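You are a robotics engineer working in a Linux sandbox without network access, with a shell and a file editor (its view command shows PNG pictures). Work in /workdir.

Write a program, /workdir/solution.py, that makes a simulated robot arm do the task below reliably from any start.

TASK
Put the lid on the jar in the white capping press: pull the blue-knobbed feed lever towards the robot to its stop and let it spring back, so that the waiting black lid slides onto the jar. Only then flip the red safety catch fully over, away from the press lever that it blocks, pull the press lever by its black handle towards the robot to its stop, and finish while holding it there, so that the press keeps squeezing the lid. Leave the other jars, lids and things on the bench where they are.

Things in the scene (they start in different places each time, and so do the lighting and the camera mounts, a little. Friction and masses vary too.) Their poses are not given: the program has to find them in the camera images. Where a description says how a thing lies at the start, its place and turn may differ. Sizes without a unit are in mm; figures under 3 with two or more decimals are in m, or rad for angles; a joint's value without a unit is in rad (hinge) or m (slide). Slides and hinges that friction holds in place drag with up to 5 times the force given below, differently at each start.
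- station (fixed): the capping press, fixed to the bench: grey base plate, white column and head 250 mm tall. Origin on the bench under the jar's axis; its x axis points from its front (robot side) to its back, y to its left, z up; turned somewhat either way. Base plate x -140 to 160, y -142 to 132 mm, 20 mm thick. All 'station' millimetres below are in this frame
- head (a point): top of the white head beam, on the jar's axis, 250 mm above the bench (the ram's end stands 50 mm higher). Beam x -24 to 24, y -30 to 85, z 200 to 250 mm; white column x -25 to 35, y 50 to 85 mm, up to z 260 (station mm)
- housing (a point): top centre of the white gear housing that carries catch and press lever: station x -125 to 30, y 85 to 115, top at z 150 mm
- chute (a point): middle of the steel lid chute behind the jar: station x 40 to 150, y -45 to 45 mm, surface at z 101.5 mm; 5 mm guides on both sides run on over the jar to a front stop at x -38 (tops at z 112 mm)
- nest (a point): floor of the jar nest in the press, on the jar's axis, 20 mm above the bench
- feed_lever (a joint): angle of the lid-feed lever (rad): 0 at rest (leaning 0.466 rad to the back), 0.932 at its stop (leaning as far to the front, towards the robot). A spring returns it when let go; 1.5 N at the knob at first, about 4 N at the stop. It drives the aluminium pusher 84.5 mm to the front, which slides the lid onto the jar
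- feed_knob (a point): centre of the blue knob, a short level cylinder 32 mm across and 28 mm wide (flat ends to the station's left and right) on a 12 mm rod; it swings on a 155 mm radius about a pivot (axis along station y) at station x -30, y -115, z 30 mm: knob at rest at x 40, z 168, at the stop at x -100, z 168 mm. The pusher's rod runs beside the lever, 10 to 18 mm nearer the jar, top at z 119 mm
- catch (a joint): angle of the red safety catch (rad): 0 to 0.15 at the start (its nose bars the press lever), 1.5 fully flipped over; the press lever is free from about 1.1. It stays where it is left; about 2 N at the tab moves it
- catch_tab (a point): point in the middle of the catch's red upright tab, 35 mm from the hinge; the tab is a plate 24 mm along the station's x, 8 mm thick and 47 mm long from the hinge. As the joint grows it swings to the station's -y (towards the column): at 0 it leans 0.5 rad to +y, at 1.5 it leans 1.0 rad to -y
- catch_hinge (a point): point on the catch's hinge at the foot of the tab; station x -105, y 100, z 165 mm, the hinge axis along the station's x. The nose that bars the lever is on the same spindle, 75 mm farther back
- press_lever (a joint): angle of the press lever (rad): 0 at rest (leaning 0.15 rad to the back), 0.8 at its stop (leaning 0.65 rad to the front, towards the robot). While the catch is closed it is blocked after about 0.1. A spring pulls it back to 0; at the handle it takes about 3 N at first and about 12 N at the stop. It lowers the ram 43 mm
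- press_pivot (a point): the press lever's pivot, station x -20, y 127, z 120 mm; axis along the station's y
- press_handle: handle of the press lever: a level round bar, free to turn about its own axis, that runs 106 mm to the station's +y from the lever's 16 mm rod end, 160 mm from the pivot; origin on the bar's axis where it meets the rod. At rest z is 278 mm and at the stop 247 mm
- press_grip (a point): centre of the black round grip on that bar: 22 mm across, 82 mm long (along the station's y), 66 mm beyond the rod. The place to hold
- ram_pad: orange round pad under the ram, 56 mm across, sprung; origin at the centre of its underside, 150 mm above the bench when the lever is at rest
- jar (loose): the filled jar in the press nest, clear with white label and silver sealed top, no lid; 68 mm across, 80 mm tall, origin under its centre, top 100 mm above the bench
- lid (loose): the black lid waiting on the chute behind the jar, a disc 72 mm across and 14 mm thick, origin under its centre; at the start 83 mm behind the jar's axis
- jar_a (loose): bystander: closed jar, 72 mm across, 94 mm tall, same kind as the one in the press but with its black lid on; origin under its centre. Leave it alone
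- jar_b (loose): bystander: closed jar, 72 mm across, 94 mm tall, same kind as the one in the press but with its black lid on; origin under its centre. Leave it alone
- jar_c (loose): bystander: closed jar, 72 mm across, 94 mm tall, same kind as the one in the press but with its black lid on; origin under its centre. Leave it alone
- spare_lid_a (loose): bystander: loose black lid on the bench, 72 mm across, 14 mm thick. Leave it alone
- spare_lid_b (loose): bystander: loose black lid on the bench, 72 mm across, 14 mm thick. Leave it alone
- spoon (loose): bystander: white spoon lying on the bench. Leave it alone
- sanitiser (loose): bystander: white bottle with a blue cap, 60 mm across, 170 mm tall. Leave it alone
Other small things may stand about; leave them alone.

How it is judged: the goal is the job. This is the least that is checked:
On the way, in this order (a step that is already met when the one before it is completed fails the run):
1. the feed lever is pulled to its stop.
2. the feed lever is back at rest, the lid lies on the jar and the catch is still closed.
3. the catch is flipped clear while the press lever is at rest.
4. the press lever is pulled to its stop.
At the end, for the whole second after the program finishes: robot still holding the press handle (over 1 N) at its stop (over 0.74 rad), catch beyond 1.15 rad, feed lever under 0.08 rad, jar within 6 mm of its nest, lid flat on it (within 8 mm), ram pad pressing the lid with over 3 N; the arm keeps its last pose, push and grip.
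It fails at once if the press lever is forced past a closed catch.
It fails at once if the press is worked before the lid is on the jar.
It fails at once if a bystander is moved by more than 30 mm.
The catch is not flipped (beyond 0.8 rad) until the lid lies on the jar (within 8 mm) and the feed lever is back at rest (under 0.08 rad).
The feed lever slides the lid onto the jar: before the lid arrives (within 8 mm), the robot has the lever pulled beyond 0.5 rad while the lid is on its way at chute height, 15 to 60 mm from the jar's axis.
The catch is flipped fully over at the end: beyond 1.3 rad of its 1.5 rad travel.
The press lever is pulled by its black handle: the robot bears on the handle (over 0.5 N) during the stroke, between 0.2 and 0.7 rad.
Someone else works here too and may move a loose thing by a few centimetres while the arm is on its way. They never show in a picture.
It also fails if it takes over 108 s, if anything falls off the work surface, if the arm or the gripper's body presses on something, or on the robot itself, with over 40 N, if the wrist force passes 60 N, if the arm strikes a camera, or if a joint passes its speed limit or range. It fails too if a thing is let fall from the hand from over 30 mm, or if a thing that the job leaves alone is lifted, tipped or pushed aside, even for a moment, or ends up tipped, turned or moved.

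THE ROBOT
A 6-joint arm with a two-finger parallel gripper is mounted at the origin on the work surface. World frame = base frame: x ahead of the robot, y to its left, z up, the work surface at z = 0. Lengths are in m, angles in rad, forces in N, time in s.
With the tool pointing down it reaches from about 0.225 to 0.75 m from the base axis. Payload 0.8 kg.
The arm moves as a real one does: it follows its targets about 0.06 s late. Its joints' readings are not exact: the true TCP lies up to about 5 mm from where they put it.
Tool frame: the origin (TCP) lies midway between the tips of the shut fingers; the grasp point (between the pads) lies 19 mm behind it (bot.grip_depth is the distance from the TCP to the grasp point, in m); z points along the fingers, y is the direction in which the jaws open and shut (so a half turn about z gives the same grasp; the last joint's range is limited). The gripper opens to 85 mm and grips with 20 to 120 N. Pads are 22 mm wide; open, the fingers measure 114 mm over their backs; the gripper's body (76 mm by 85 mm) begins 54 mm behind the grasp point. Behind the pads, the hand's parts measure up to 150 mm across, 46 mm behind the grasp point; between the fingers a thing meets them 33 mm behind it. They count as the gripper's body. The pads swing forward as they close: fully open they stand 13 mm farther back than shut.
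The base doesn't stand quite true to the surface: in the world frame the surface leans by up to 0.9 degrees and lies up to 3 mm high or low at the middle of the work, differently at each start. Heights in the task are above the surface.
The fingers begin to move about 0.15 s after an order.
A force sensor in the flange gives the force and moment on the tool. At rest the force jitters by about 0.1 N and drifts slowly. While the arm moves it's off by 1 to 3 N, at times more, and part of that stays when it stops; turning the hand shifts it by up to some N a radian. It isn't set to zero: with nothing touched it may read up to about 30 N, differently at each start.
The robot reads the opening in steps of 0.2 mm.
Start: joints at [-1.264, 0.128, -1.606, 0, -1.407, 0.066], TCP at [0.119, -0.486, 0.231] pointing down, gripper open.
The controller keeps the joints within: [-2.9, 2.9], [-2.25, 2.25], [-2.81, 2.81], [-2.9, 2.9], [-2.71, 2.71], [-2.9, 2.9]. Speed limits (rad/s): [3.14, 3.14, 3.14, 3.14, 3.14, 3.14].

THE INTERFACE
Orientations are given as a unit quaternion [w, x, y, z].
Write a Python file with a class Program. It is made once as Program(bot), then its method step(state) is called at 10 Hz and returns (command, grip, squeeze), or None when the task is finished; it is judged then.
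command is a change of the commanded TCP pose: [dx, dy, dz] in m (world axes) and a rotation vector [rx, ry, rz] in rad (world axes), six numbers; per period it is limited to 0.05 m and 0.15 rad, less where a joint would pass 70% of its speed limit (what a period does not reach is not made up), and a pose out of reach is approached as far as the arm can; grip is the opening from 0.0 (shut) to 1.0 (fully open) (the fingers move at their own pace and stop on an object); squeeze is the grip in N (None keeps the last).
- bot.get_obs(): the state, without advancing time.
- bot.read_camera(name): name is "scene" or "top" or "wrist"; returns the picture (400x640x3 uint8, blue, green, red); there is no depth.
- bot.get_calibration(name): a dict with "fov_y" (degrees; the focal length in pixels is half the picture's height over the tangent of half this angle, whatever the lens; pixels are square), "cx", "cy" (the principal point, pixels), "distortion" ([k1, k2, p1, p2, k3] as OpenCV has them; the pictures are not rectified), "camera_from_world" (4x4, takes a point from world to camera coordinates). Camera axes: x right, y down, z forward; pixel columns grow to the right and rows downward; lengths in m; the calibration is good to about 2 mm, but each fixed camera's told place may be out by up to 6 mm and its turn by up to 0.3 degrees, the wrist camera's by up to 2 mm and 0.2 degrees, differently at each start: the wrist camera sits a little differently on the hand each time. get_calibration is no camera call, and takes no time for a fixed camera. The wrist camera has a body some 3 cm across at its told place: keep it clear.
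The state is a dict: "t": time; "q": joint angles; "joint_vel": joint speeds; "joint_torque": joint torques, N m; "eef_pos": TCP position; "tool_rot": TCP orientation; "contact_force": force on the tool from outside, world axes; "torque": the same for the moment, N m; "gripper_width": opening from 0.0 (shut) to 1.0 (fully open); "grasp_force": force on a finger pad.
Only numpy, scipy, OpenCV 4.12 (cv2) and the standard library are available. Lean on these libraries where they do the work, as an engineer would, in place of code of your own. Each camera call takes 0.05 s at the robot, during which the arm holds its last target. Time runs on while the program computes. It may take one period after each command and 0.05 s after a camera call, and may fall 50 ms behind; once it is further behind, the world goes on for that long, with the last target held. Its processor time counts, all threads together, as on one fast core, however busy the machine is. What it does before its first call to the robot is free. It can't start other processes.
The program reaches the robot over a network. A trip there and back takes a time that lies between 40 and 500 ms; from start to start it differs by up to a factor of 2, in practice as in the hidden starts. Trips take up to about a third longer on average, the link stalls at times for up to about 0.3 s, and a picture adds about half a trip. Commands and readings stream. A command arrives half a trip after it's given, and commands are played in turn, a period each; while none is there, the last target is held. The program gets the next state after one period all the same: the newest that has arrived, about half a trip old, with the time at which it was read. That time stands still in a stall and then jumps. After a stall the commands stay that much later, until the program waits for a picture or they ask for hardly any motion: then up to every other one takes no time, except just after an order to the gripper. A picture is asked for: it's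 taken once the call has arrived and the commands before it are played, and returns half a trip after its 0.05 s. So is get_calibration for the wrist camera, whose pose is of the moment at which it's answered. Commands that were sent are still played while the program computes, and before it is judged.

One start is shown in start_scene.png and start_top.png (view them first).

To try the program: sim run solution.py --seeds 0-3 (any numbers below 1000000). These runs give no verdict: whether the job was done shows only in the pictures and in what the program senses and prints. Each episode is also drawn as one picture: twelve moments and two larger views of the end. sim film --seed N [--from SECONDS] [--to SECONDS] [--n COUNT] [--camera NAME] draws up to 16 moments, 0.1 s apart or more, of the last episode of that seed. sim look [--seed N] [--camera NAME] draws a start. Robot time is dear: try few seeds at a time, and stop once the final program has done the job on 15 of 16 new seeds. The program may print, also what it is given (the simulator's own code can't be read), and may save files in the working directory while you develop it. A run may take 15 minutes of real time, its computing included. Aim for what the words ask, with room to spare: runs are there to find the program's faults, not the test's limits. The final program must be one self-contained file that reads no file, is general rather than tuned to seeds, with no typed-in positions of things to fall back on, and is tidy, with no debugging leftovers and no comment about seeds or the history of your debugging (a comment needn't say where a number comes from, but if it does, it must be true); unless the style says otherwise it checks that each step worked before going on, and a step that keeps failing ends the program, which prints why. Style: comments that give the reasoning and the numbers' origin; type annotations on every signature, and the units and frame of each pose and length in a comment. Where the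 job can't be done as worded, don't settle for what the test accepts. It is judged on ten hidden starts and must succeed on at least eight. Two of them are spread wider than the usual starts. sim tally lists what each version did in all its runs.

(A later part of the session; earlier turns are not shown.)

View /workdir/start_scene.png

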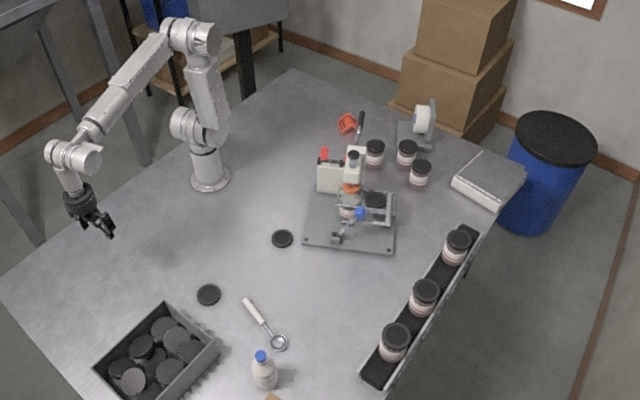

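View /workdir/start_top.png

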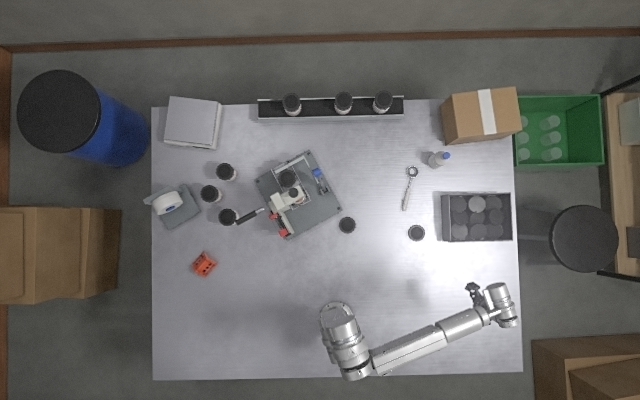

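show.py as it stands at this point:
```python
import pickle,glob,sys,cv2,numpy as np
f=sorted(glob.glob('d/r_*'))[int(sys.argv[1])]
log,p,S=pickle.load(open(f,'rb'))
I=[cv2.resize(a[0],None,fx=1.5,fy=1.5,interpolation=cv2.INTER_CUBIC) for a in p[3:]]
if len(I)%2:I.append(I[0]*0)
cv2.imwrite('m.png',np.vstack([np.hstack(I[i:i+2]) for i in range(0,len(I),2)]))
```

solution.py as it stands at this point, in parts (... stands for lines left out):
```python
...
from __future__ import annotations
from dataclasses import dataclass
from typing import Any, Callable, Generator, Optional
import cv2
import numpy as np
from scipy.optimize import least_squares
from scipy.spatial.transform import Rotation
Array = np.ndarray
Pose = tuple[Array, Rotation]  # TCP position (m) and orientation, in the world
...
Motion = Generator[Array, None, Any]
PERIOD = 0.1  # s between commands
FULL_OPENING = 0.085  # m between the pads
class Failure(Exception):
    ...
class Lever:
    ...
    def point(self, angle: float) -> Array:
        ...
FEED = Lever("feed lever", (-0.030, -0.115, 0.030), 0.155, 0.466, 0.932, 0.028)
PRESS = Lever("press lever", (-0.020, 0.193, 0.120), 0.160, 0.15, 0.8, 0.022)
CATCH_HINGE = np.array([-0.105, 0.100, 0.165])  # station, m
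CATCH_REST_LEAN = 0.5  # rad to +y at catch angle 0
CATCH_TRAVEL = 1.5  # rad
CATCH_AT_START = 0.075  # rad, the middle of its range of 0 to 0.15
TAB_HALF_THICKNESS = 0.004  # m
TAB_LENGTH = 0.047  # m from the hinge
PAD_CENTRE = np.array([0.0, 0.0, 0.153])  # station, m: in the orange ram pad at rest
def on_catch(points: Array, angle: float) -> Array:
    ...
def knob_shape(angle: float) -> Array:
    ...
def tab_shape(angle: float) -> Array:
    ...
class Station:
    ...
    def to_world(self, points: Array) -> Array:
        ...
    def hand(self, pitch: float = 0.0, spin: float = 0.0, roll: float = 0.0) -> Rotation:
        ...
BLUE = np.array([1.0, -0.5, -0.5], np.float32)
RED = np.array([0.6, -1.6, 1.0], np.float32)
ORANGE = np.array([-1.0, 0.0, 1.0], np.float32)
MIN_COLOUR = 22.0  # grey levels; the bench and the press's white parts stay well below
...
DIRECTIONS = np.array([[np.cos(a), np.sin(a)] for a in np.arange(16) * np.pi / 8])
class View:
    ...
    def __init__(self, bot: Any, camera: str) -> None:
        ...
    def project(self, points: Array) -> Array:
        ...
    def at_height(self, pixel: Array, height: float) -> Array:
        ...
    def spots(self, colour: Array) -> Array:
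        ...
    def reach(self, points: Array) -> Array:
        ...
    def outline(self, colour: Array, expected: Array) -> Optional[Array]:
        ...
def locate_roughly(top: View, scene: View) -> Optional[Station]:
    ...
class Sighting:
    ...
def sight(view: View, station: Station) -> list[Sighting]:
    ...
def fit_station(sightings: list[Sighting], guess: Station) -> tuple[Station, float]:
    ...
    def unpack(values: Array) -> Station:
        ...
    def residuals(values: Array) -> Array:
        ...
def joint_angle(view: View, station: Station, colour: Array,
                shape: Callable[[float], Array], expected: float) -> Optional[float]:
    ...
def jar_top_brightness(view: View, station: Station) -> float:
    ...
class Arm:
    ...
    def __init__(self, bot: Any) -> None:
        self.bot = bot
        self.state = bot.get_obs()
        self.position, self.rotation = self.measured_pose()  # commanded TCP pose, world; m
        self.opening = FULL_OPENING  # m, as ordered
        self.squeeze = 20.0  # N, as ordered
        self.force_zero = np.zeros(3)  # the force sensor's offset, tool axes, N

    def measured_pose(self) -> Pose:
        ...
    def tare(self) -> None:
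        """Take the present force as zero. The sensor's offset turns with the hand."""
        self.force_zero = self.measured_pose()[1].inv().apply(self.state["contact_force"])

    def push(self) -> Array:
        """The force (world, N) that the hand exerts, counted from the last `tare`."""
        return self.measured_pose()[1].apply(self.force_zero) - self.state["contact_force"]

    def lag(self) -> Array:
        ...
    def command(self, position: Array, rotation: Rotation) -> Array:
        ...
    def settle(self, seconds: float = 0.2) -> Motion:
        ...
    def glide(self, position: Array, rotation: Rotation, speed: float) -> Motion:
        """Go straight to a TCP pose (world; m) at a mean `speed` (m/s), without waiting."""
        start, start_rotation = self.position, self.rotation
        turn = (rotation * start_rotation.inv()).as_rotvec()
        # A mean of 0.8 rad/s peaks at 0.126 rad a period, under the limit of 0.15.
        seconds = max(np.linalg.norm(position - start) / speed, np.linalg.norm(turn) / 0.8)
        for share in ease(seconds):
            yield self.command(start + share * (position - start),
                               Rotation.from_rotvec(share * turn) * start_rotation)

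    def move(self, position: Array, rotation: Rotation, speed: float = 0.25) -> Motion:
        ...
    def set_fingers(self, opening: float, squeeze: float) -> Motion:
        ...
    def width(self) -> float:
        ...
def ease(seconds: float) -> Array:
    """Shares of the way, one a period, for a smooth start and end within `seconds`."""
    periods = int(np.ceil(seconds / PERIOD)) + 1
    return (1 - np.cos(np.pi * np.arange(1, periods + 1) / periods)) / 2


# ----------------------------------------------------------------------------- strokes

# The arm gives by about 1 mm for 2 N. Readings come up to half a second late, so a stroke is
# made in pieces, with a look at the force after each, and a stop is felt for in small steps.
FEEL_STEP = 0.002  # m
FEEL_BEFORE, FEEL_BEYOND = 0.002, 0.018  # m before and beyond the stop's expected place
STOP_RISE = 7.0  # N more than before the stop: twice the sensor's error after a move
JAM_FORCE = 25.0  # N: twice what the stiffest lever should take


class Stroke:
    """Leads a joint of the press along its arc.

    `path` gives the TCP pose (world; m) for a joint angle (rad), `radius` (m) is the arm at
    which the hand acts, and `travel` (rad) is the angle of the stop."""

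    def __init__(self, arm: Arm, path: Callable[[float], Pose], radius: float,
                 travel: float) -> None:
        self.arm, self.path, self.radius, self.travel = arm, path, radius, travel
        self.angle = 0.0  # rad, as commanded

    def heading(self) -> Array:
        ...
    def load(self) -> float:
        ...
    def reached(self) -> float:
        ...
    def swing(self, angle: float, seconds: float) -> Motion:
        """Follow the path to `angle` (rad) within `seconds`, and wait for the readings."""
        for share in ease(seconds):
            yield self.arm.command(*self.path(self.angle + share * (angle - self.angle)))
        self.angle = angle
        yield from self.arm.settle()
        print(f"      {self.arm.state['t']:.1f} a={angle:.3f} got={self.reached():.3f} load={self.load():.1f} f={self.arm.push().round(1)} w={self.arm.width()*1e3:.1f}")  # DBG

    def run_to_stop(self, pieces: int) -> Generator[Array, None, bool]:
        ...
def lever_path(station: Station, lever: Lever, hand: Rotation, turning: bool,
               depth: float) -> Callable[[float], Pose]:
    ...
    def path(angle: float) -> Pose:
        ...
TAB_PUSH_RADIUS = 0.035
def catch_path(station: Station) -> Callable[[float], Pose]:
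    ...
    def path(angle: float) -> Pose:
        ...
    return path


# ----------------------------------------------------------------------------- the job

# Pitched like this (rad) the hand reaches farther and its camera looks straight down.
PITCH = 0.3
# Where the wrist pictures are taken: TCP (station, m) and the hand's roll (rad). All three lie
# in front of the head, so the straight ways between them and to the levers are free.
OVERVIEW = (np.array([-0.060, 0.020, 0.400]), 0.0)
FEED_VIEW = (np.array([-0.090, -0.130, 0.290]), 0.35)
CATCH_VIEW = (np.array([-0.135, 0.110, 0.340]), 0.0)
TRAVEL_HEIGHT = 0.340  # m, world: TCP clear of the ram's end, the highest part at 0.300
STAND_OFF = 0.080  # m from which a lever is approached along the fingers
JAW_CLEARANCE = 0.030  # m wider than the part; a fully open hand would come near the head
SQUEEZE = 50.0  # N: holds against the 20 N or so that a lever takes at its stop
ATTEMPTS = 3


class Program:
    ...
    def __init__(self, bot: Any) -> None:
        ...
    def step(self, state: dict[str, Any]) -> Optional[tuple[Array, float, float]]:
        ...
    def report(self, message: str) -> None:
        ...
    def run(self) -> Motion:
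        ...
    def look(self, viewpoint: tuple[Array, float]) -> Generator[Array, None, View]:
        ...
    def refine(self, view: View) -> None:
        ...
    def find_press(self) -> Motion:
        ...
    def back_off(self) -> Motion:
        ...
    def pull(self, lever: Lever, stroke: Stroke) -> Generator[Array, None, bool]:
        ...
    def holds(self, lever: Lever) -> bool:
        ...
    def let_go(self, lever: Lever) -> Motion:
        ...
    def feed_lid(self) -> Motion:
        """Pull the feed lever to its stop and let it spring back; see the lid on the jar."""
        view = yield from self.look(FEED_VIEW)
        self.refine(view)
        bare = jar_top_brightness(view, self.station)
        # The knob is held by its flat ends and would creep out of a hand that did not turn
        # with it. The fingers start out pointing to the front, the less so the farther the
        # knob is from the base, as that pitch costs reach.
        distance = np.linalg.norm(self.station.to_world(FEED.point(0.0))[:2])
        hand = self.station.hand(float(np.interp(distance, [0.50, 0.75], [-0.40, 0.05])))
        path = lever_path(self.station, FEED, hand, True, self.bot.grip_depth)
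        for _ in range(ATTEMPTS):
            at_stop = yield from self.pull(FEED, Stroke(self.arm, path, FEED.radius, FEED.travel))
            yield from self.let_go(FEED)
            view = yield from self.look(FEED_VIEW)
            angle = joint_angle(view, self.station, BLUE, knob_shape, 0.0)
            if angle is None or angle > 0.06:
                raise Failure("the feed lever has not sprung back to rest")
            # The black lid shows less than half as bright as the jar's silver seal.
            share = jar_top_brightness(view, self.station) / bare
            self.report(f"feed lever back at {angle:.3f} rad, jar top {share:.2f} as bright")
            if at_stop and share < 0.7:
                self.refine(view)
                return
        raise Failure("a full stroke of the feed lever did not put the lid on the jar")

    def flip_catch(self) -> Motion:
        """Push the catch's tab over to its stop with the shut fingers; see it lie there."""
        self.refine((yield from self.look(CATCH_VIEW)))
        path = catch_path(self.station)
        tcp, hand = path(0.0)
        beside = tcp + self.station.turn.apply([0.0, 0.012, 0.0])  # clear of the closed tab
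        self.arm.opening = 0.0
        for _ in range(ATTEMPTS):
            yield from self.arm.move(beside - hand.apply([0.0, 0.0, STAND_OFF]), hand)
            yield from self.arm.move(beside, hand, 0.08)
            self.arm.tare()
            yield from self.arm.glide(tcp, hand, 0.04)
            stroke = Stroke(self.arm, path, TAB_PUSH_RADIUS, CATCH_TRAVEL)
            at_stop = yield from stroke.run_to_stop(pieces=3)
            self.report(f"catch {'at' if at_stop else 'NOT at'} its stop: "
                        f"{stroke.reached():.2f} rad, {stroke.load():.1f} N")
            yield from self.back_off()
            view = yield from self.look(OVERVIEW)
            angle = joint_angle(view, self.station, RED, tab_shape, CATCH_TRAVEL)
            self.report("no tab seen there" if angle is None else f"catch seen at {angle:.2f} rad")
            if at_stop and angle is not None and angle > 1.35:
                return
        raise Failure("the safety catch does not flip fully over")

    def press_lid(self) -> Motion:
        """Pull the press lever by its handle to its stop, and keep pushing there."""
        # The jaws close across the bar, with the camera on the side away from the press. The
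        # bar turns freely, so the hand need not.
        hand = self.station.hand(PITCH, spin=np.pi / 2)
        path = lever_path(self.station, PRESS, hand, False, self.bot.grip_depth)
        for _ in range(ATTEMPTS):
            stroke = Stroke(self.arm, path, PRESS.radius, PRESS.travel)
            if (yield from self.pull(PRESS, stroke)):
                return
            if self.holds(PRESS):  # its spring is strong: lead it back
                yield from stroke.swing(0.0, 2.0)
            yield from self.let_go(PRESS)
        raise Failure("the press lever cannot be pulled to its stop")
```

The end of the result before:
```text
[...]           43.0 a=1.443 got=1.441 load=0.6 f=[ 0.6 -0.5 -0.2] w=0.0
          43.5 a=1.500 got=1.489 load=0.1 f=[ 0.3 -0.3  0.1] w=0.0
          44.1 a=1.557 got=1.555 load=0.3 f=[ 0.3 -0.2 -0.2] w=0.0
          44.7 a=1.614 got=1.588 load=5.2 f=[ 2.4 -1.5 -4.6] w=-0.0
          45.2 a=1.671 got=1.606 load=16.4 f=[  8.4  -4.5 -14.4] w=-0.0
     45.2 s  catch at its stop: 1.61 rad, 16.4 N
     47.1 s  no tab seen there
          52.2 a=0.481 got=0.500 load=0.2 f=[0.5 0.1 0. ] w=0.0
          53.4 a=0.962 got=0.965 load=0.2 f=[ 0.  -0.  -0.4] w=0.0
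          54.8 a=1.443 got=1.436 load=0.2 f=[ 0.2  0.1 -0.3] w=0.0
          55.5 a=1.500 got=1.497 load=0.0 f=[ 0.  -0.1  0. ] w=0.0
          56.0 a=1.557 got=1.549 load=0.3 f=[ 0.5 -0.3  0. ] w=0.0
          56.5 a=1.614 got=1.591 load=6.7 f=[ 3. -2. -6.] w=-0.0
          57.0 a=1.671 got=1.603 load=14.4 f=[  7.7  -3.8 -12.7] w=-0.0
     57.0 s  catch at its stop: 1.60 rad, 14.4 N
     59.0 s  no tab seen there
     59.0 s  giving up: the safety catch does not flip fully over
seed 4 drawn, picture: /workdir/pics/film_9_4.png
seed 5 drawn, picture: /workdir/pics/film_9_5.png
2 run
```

```bash
cd /workdir; python3 show.py -1; cat > f.py <<'E'
import pickle,glob,numpy as np
from scipy.spatial.transform import Rotation as R
np.set_printoptions(precision=2,suppress=True,linewidth=170)
for f in sorted(glob.glob('d/v_*'))+sorted(glob.glob('d/r_*')):
    L=pickle.load(open(f,'rb'))[0];L=[l[0] if isinstance(l,tuple) else l for l in L]
    L=[l for l in L if (l['grasp_force']<.5 or l['eef_pos'][2]>.29) and (l['eef_pos'][2]>.29 or l['gripper_width']>.55) and abs(l['joint_vel']).max()<.05]
    F=np.array([l['contact_force'] for l in L]);M=R.from_quat([l['tool_rot'] for l in L],scalar_first=True).as_matrix();I=np.tile(np.eye(3),(len(F),1,1))
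    print(f,len(L))
    for n,A in(('world',I),('tool',M),('both',np.concatenate([I,M],2))):
        A=A.reshape(len(F)*3,-1);x=np.linalg.lstsq(A,F.ravel(),rcond=None)[0];r=A@x-F.ravel();print('  ',n,x,r.std().round(2),abs(r).max().round(2))
E
python3 f.py
```

View /workdir/m.png

```text
d/v_1799224016737031036.pk 31
   world [  2.48 -11.02  -5.81] 1.61 4.21
   tool [5.77 7.13 5.31] 3.87 8.97
   both [ -0.83 -10.88  -9.31   4.43  -2.01  -2.68] 0.21 0.55
d/v_1799224018043811351.pk 29
   world [  4.07  14.22 -27.14] 2.15 8.16
   tool [-11.78 -10.05  26.44] 3.16 8.91
   both [  6.47   8.13 -25.74  -6.92  -3.17   0.57] 0.3 0.97
d/r_1799224269579703397.pk 47
   world [ -1.58  -4.17 -22.18] 0.72 2.38
   tool [-5.58  2.64 20.5 ] 3.55 11.64
   both [ -2.23  -5.23 -22.95   1.11  -1.37  -0.56] 0.28 0.96
d/r_1799224569913450978.pk 66
   world [-15.84  -2.81  -5.8 ] 0.72 2.78
   tool [-11.64  10.17   2.95] 3.8 10.47
   both [-15.02   0.93  -7.29   1.37   3.67  -1.7 ] 0.26 0.78
d/r_1799224584914564584.pk 47
   world [  1.35 -23.44  -4.9 ] 1.47 5.12
   tool [-8.1  19.94 -0.12] 6.0 25.11
   both [  4.65 -21.23  -9.18  -2.91   0.42  -5.62] 0.26 0.71
```

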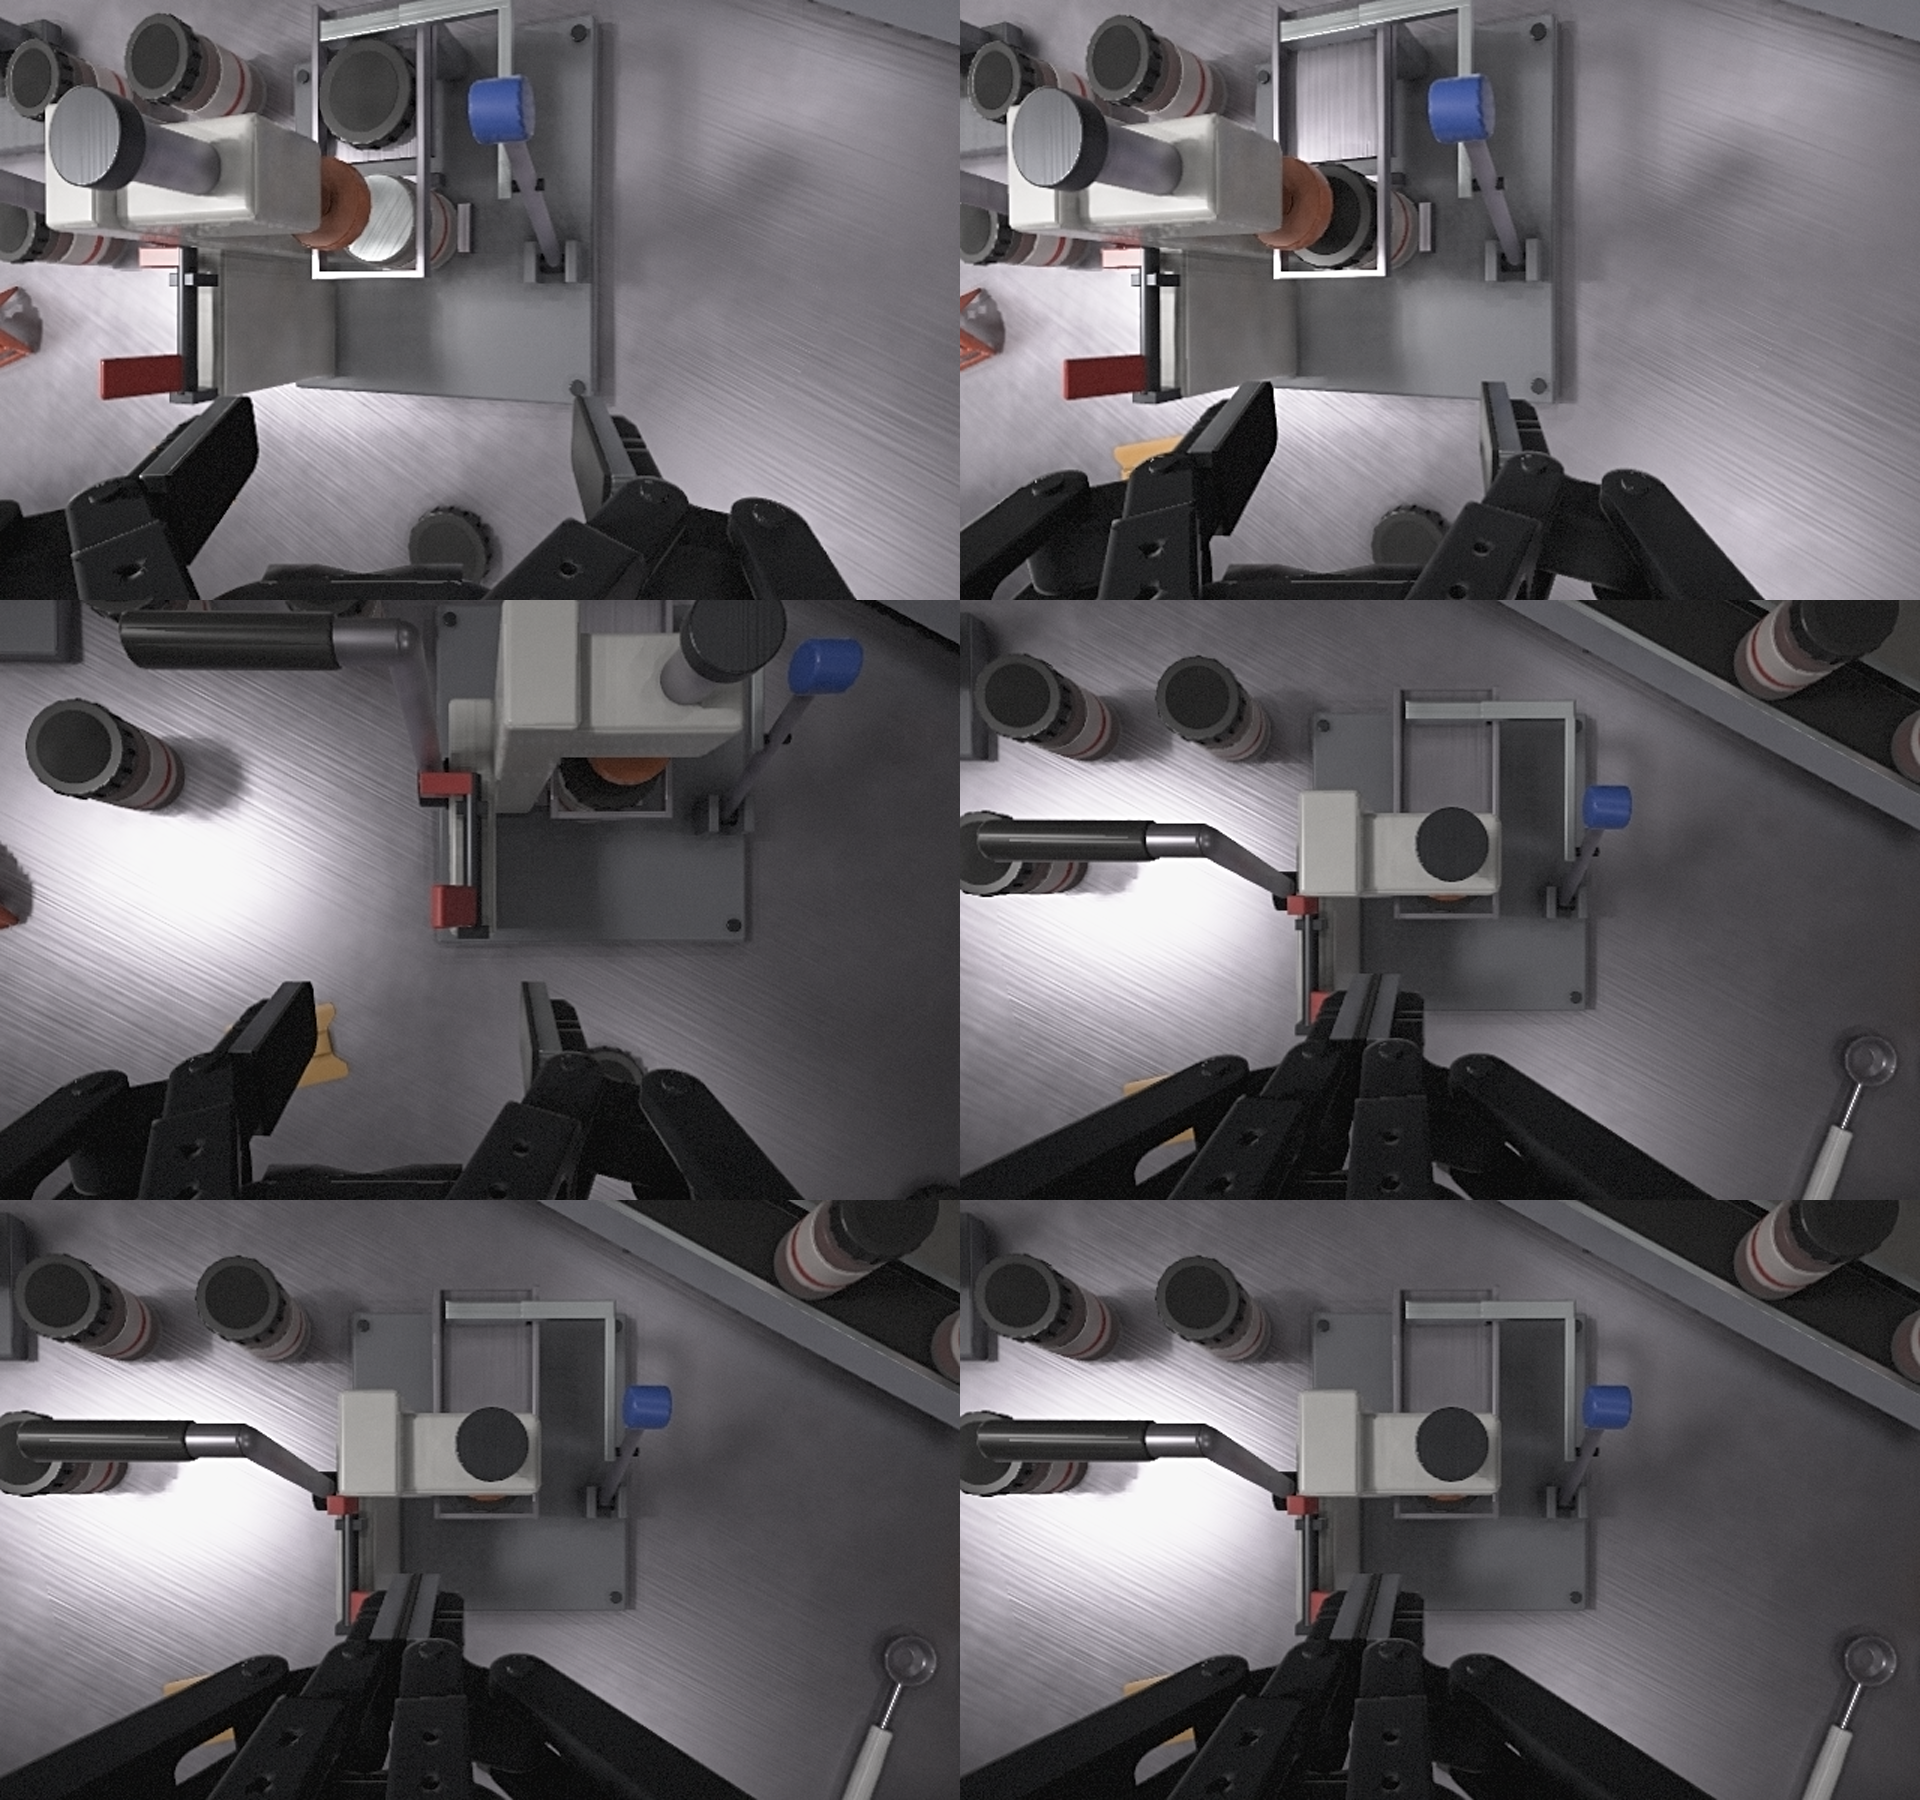

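```bash
cd /workdir; cat > g.py <<'E'
import pickle,glob,numpy as np
from scipy.spatial.transform import Rotation as R
np.set_printoptions(precision=1,suppress=True,linewidth=170)
for f,x in zip(sorted(glob.glob('d/r_*'))[1:],([-15.02,0.93,-7.29,1.37,3.67,-1.7],[4.65,-21.23,-9.18,-2.91,0.42,-5.62])):
    L,_,S=pickle.load(open(f,'rb'));x=np.array(x);St=R.from_quat(S[1]);last=0
    for s,p,_ in L:
        if 9<s['t']<19 and abs(s['joint_vel']).max()<.03 and s['t']>last+.45:
            last=s['t'];r=R.from_quat(s['tool_rot'],scalar_first=True);F=x[:3]+r.apply(x[3:])-s['contact_force']
            print(round(s['t'],1),'tool F',r.inv().apply(F),'lag',r.inv().apply(p-s['eef_pos'])*1e3,s['q'].round(2))
    print()
E
python3 g.py
```

```text
10.1 tool F [-0.1  0.   0.4] lag [-0.1 -0.4  0.4] [-0.1  0.6 -1.2  0.1 -1.6  0.3]
10.6 tool F [ 0.2  0.1 -0. ] lag [-0.1 -0.3  0.4] [-0.1  0.6 -1.2  0.1 -1.6  0.3]
11.1 tool F [ 0.3  1.7 -0.7] lag [-4.7  0.7 -0.1] [-0.1  0.6 -1.2  0.1 -1.6  0.3]
12.0 tool F [-2.3  3.9  0. ] lag [0.  0.3 0.9] [-0.   0.3 -1.5  0.  -1.4  0.4]
13.2 tool F [-1.1  4.4  4.3] lag [-0.5 -0.1  1. ] [ 0.   0.1 -1.7 -0.1 -1.2  0.5]
14.3 tool F [-1.   2.9  6.2] lag [-1.2 -0.3  1.1] [ 0.1 -0.  -2.  -0.2 -1.   0.6]
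15.4 tool F [-1.6  0.3 10.3] lag [-2.  -0.6  1.2] [ 0.2 -0.2 -2.2 -0.4 -0.8  0.9]
16.7 tool F [-3.  -2.7 16.5] lag [-3.1 -0.7  1.3] [ 0.3 -0.3 -2.4 -0.7 -0.7  1.2]
17.2 tool F [ 0.3 -0.2  0.4] lag [-0.9 -1.6  0.1] [ 0.3 -0.3 -2.4 -0.7 -0.7  1.2]
17.7 tool F [-0.2  0.3 -0.1] lag [  0.1  -0.8 -31.4] [ 0.3 -0.3 -2.4 -0.7 -0.7  1.2]

10.1 tool F [-0.5 -0.1  0.2] lag [ 0.2 -0.4  0.6] [ 0.1  0.8 -1.  -0.  -1.5 -0.4]
10.6 tool F [-0.3 -0.2 -0.2] lag [ 0.2 -0.3  0.6] [ 0.1  0.8 -1.  -0.  -1.5 -0.4]
11.1 tool F [-0.4 -1.4  2.8] lag [-4.2 -0.8 -1.2] [ 0.1  0.8 -1.  -0.  -1.5 -0.4]
12.1 tool F [-2.  -3.6  0.4] lag [ 0.5 -0.8  0.6] [ 0.1  0.5 -1.3  0.1 -1.2 -0.5]
13.2 tool F [-0.5 -6.4 -1.3] lag [ 0.5 -0.7  0.4] [-0.   0.3 -1.5  0.2 -1.  -0.6]
14.3 tool F [-0.9 -6.4 -1.5] lag [ 0.5 -0.6  0.4] [-0.1  0.2 -1.7  0.3 -0.8 -0.8]
15.5 tool F [-0.6 -5.6 -0.5] lag [ 0.2 -0.4  0.4] [-0.2  0.1 -1.9  0.6 -0.7 -1.1]
16.6 tool F [-1.9 -2.4  4. ] lag [-0.5 -0.   0.4] [-0.3  0.1 -2.   1.1 -0.7 -1.5]
17.1 tool F [-2.1 -1.6  3.5] lag [-0.7 -0.   0.4] [-0.3  0.1 -2.   1.1 -0.7 -1.6]
17.7 tool F [-2.5  0.3  4.5] lag [-0.5 -0.   0.5] [-0.3  0.1 -2.   1.1 -0.7 -1.6]
18.2 tool F [-4.2  1.2  3.4] lag [-0.6  0.   0.5] [-0.3  0.1 -2.1  1.1 -0.7 -1.6]
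18.7 tool F [-6.7 -1.3 -7.9] lag [-1.5  0.   0.2] [-0.3  0.1 -2.1  1.2 -0.7 -1.7]
```

```bash
cd /workdir; python3 - <<'E'
s=open('solution.py').read()
def rep(a,b):
    global s
    assert s.count(a)==1,a
    s=s.replace(a,b)
rep("# the force sensor's offset, tool axes, N","# the force sensor's offset, world, N")
rep('''        """Take the present force as zero. The sensor's offset turns with the hand."""
        self.force_zero = self.measured_pose()[1].inv().apply(self.state["contact_force"])''','''        """Take the present force as zero. Turning the hand shifts it by up to 8 N/rad."""
        self.force_zero = np.array(self.state["contact_force"])''')
rep('''self.measured_pose()[1].apply(self.force_zero) - self''','self.force_zero - self')
rep('''# The arm gives by about 1 mm for 2 N. Readings come up to half a second late, so a stroke is
# made in pieces, with a look at the force after each, and a stop is felt for in small steps.
FEEL_STEP = 0.002  # m
''','''# The answer to a command can take over half a second, so a stroke is made in pieces, with a
# look at the force after each, and a stop is felt for in small steps.
FEEL_STEP = 0.002  # m; against a stop the arm was measured to give 1 mm for 2 to 5 N
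''')
rep('''JAM_FORCE = 25.0  # N: twice what the stiffest lever should take
''','''JAM_FORCE = 28.0  # N: over twice what the stiffest lever should take, half the wrist's limit
STIFFEST = 15000.0  # N/m: about the arm's stiffness along the fingers, where it gives least
''')
rep('''    which the hand acts, and `travel` (rad) is the angle of the stop."""

    def __init__(self, arm: Arm, path: Callable[[float], Pose], radius: float,
                 travel: float) -> None:
        self.arm, self.path, self.radius, self.travel = arm, path, radius, travel
        self.angle = 0.0  # rad, as commanded
''','''    which the hand acts, and `travel` (rad) is the angle of the stop. A hand that has `gripped`
    the part cannot slide on it, so it gives way to forces across the path instead."""

    def __init__(self, arm: Arm, path: Callable[[float], Pose], radius: float, travel: float,
                 gripped: bool) -> None:
        self.arm, self.path, self.radius, self.travel = arm, path, radius, travel
        self.gripped = gripped
        self.angle = 0.0  # rad, as commanded
        self.offset = np.zeros(3)  # world, m: how far the hand has given way from the path
''')
rep('''        for share in ease(seconds):
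            yield self.arm.command(*self.path(self.angle + share * (angle - self.angle)))
''','''        if self.gripped:
            self.offset -= (self.arm.push() - self.load() * self.heading()) / STIFFEST
        for share in ease(seconds):
            position, rotation = self.path(self.angle + share * (angle - self.angle))
            yield self.arm.command(position + self.offset, rotation)
''')
rep('''            at_stop = yield from self.pull(FEED, Stroke(self.arm, path, FEED.radius, FEED.travel))
''','''            stroke = Stroke(self.arm, path, FEED.radius, FEED.travel, gripped=True)
            at_stop = yield from self.pull(FEED, stroke)
''')
rep("TAB_PUSH_RADIUS, CATCH_TRAVEL)","TAB_PUSH_RADIUS, CATCH_TRAVEL, gripped=False)")
rep("PRESS.radius, PRESS.travel)","PRESS.radius, PRESS.travel, gripped=True)")
rep("All three lie\n","They all lie\n")
rep('''TRAVEL_HEIGHT =''','''FLIPPED_VIEW = (np.array([-0.150, 0.000, 0.330]), 0.0)  # sees the flipped tab more end-on
TRAVEL_HEIGHT =''')
rep('''            view = yield from self.look(OVERVIEW)
''','''            view = yield from self.look(FLIPPED_VIEW)
''')
open('solution.py','w').write(s)
E
cat solution.py wrap.txt > dev.py; sim run dev.py --seeds 4-5
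```

```text
seed 4: ran (48.77 s, 0.12 s of it while the program computed)
  peaks (forces smoothed over 0.04 s; joint_speed as a share of its limit): {'wrist_N': 18.34, 'joint_speed': 0.58}
  printed:
      4.8 s  press at [ 0.572  0.059 -0.001] m, turned -0.442 rad (2 outlines, misfit 0.2 px)
      6.7 s  press at [ 0.571  0.058 -0.001] m, turned -0.443 rad (4 outlines, misfit 0.6 px)
          12.2 a=0.184 got=0.183 load=0.9 f=[-3.1 -2.3 -2.6] w=27.2
          13.3 a=0.368 got=0.366 load=-0.4 f=[-1.3 -1.9 -6.2] w=27.2
          14.4 a=0.551 got=0.548 load=-0.3 f=[ 0.5 -0.7 -6.3] w=27.2
          15.5 a=0.735 got=0.729 load=-0.4 f=[ 2.9  0.9 -7.5] w=27.2
          16.7 a=0.919 got=0.912 load=0.2 f=[ 4.6  1.  -8.8] w=27.2
          17.3 a=0.932 got=0.929 load=2.3 f=[ 0.   2.3 -3.4] w=27.2
          17.8 a=0.945 got=0.943 load=9.2 f=[-11.2   6.3   5.1] w=27.2
     17.8 s  feed lever at its stop: 0.943 rad, 9.2 N
     20.7 s  feed lever back at 0.008 rad, jar top 0.30 as bright
     20.7 s  press at [ 0.571  0.059 -0.001] m, turned -0.444 rad (6 outlines, misfit 0.6 px)
     22.9 s  press at [ 0.57   0.058 -0.001] m, turned -0.444 rad (8 outlines, misfit 0.7 px)
          27.8 a=0.481 got=0.492 load=1.0 f=[-0.4 -0.8  0.6] w=-0.0
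          28.9 a=0.962 got=0.966 load=1.5 f=[-0.5 -1.8  0.9] w=-0.0
          30.1 a=1.443 got=1.443 load=1.2 f=[-0.5 -1.6 -0.1] w=-0.0
          30.6 a=1.500 got=1.485 load=3.0 f=[-0.2 -2.9 -1.6] w=-0.0
          31.1 a=1.557 got=1.496 load=8.7 f=[ 0.2 -6.  -6.9] w=-0.0
     31.1 s  catch at its stop: 1.50 rad, 8.7 N
     33.0 s  catch seen at 1.54 rad
          39.9 a=0.158 got=0.156 load=3.0 f=[-3.6 -0.5 -0.8] w=20.7
          41.1 a=0.315 got=0.313 load=4.2 f=[-2.1  3.9 -4.2] w=20.7
          42.2 a=0.473 got=0.467 load=5.0 f=[-1.   4.4 -7.3] w=20.7
          43.5 a=0.630 got=0.624 load=5.7 f=[-1.3  4.6 -6.4] w=20.7
          44.6 a=0.788 got=0.767 load=11.0 f=[-5.3  5.2 -9.1] w=20.7
          45.2 a=0.800 got=0.778 load=11.2 f=[-6.4  4.7 -8.3] w=20.7
          45.7 a=0.812 got=0.789 load=11.6 f=[-6.7  4.7 -8.4] w=20.7
          46.2 a=0.825 got=0.800 load=11.7 f=[-7.2  4.7 -8. ] w=20.7
          46.7 a=0.837 got=0.801 load=14.7 f=[-10.4   5.9  -8.6] w=20.7
          47.3 a=0.850 got=0.802 load=18.1 f=[-12.9   7.  -10.7] w=20.7
     47.3 s  press lever at its stop: 0.802 rad, 18.1 N
     47.3 s  done: holding the press lever at its stop
seed 5: ran (54.17 s, 0.05 s of it while the program computed)
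  peaks (forces smoothed over 0.04 s; joint_speed as a share of its limit): {'wrist_N': 20.21, 'joint_speed': 0.45}
  printed:
      5.0 s  press at [ 0.597  0.115 -0.004] m, turned 0.493 rad (2 outlines, misfit 0.2 px)
      6.8 s  press at [ 0.597  0.116 -0.002] m, turned 0.490 rad (4 outlines, misfit 0.6 px)
          12.2 a=0.184 got=0.188 load=0.3 f=[-1.7  2.4 -0. ] w=27.2
          13.3 a=0.368 got=0.373 load=-0.9 f=[-1.3  5.6  3.2] w=27.2
          14.4 a=0.551 got=0.556 load=-1.2 f=[-1.2  4.4  3.9] w=27.2
          15.6 a=0.735 got=0.734 load=-3.8 f=[2.6 1.7 3.6] w=27.2
          16.7 a=0.919 got=0.913 load=-5.7 f=[ 9.7 -2.3 -3.1] w=27.2
          17.2 a=0.932 got=0.927 load=-5.0 f=[ 6.5 -1.2  0.5] w=27.2
          17.8 a=0.945 got=0.942 load=-4.4 f=[ 7.  -3.1  0.1] w=27.2
          18.3 a=0.958 got=0.955 load=-1.9 f=[ 3.3 -3.3  1.7] w=27.2
          18.8 a=0.971 got=0.962 load=4.8 f=[-5.2 -5.   3.5] w=27.2
     18.8 s  feed lever at its stop: 0.962 rad, 4.8 N
     21.8 s  feed lever back at 0.001 rad, jar top 0.16 as bright
     21.8 s  press at [ 0.597  0.116 -0.002] m, turned 0.489 rad (6 outlines, misfit 0.5 px)
     24.0 s  press at [ 0.597  0.116 -0.002] m, turned 0.490 rad (8 outlines, misfit 0.7 px)
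          29.0 a=0.481 got=0.497 load=1.7 f=[ 1.4 -1.   0.9] w=-0.0
          30.2 a=0.962 got=0.964 load=1.7 f=[ 0.3 -1.1 -2.1] w=-0.0
          31.4 a=1.443 got=1.446 load=2.8 f=[ 0.1 -0.3 -3.5] w=0.0
          31.9 a=1.500 got=1.491 load=2.3 f=[ 0.4  0.7 -3.2] w=0.0
          32.5 a=1.557 got=1.553 load=2.0 f=[ 0.1  0.3 -2.6] w=0.0
          33.0 a=1.614 got=1.593 load=7.6 f=[ 2.6 -0.9 -7.7] w=-0.0
          33.6 a=1.671 got=1.605 load=15.2 f=[  7.9  -2.8 -14. ] w=-0.0
     33.6 s  catch at its stop: 1.60 rad, 15.2 N
     35.5 s  catch seen at 1.57 rad
          42.2 a=0.158 got=0.163 load=3.1 f=[-3.1 -0.8 14.3] w=20.7
          43.4 a=0.315 got=0.314 load=3.6 f=[-7.5 -0.5 19.4] w=20.7
          44.5 a=0.473 got=0.456 load=4.4 f=[-9.9 -1.6 14.8] w=20.7
          45.6 a=0.630 got=0.593 load=4.8 f=[-9.7 -2.5  8.4] w=20.7
          46.8 a=0.788 got=0.721 load=7.9 f=[-9.  -2.5 -0.9] w=20.7
          47.3 a=0.800 got=0.729 load=8.6 f=[-7.9 -2.7 -3.3] w=20.7
          47.8 a=0.812 got=0.739 load=9.4 f=[-7.3 -2.8 -5.4] w=20.7
          48.4 a=0.825 got=0.749 load=9.2 f=[-6.8 -2.2 -5.9] w=20.7
          49.0 a=0.837 got=0.759 load=9.6 f=[-6.3 -2.3 -7. ] w=20.7
          49.5 a=0.850 got=0.769 load=10.0 f=[-6.2 -2.3 -7.6] w=20.7
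          50.1 a=0.862 got=0.780 load=10.6 f=[-6.1 -2.8 -8.4] w=20.7
          50.6 a=0.875 got=0.790 load=11.4 f=[-6.8 -3.1 -8.7] w=20.7
          51.1 a=0.887 got=0.801 load=11.1 f=[-6.5 -2.7 -8.8] w=20.7
          51.6 a=0.900 got=0.810 load=12.2 f=[-7.  -3.4 -9.5] w=20.7
          52.1 a=0.912 got=0.811 load=14.8 f=[-10.   -4.9  -9.8] w=20.7
          52.7 a=0.925 got=0.812 load=17.7 f=[-12.2  -6.  -11.4] w=20.7
     52.7 s  press lever at its stop: 0.812 rad, 17.7 N
     52.7 s  done: holding the press lever at its stop
seed 4 drawn, picture: /workdir/pics/film_11_4.png
seed 5 drawn, picture: /workdir/pics/film_11_5.png
2 run
```

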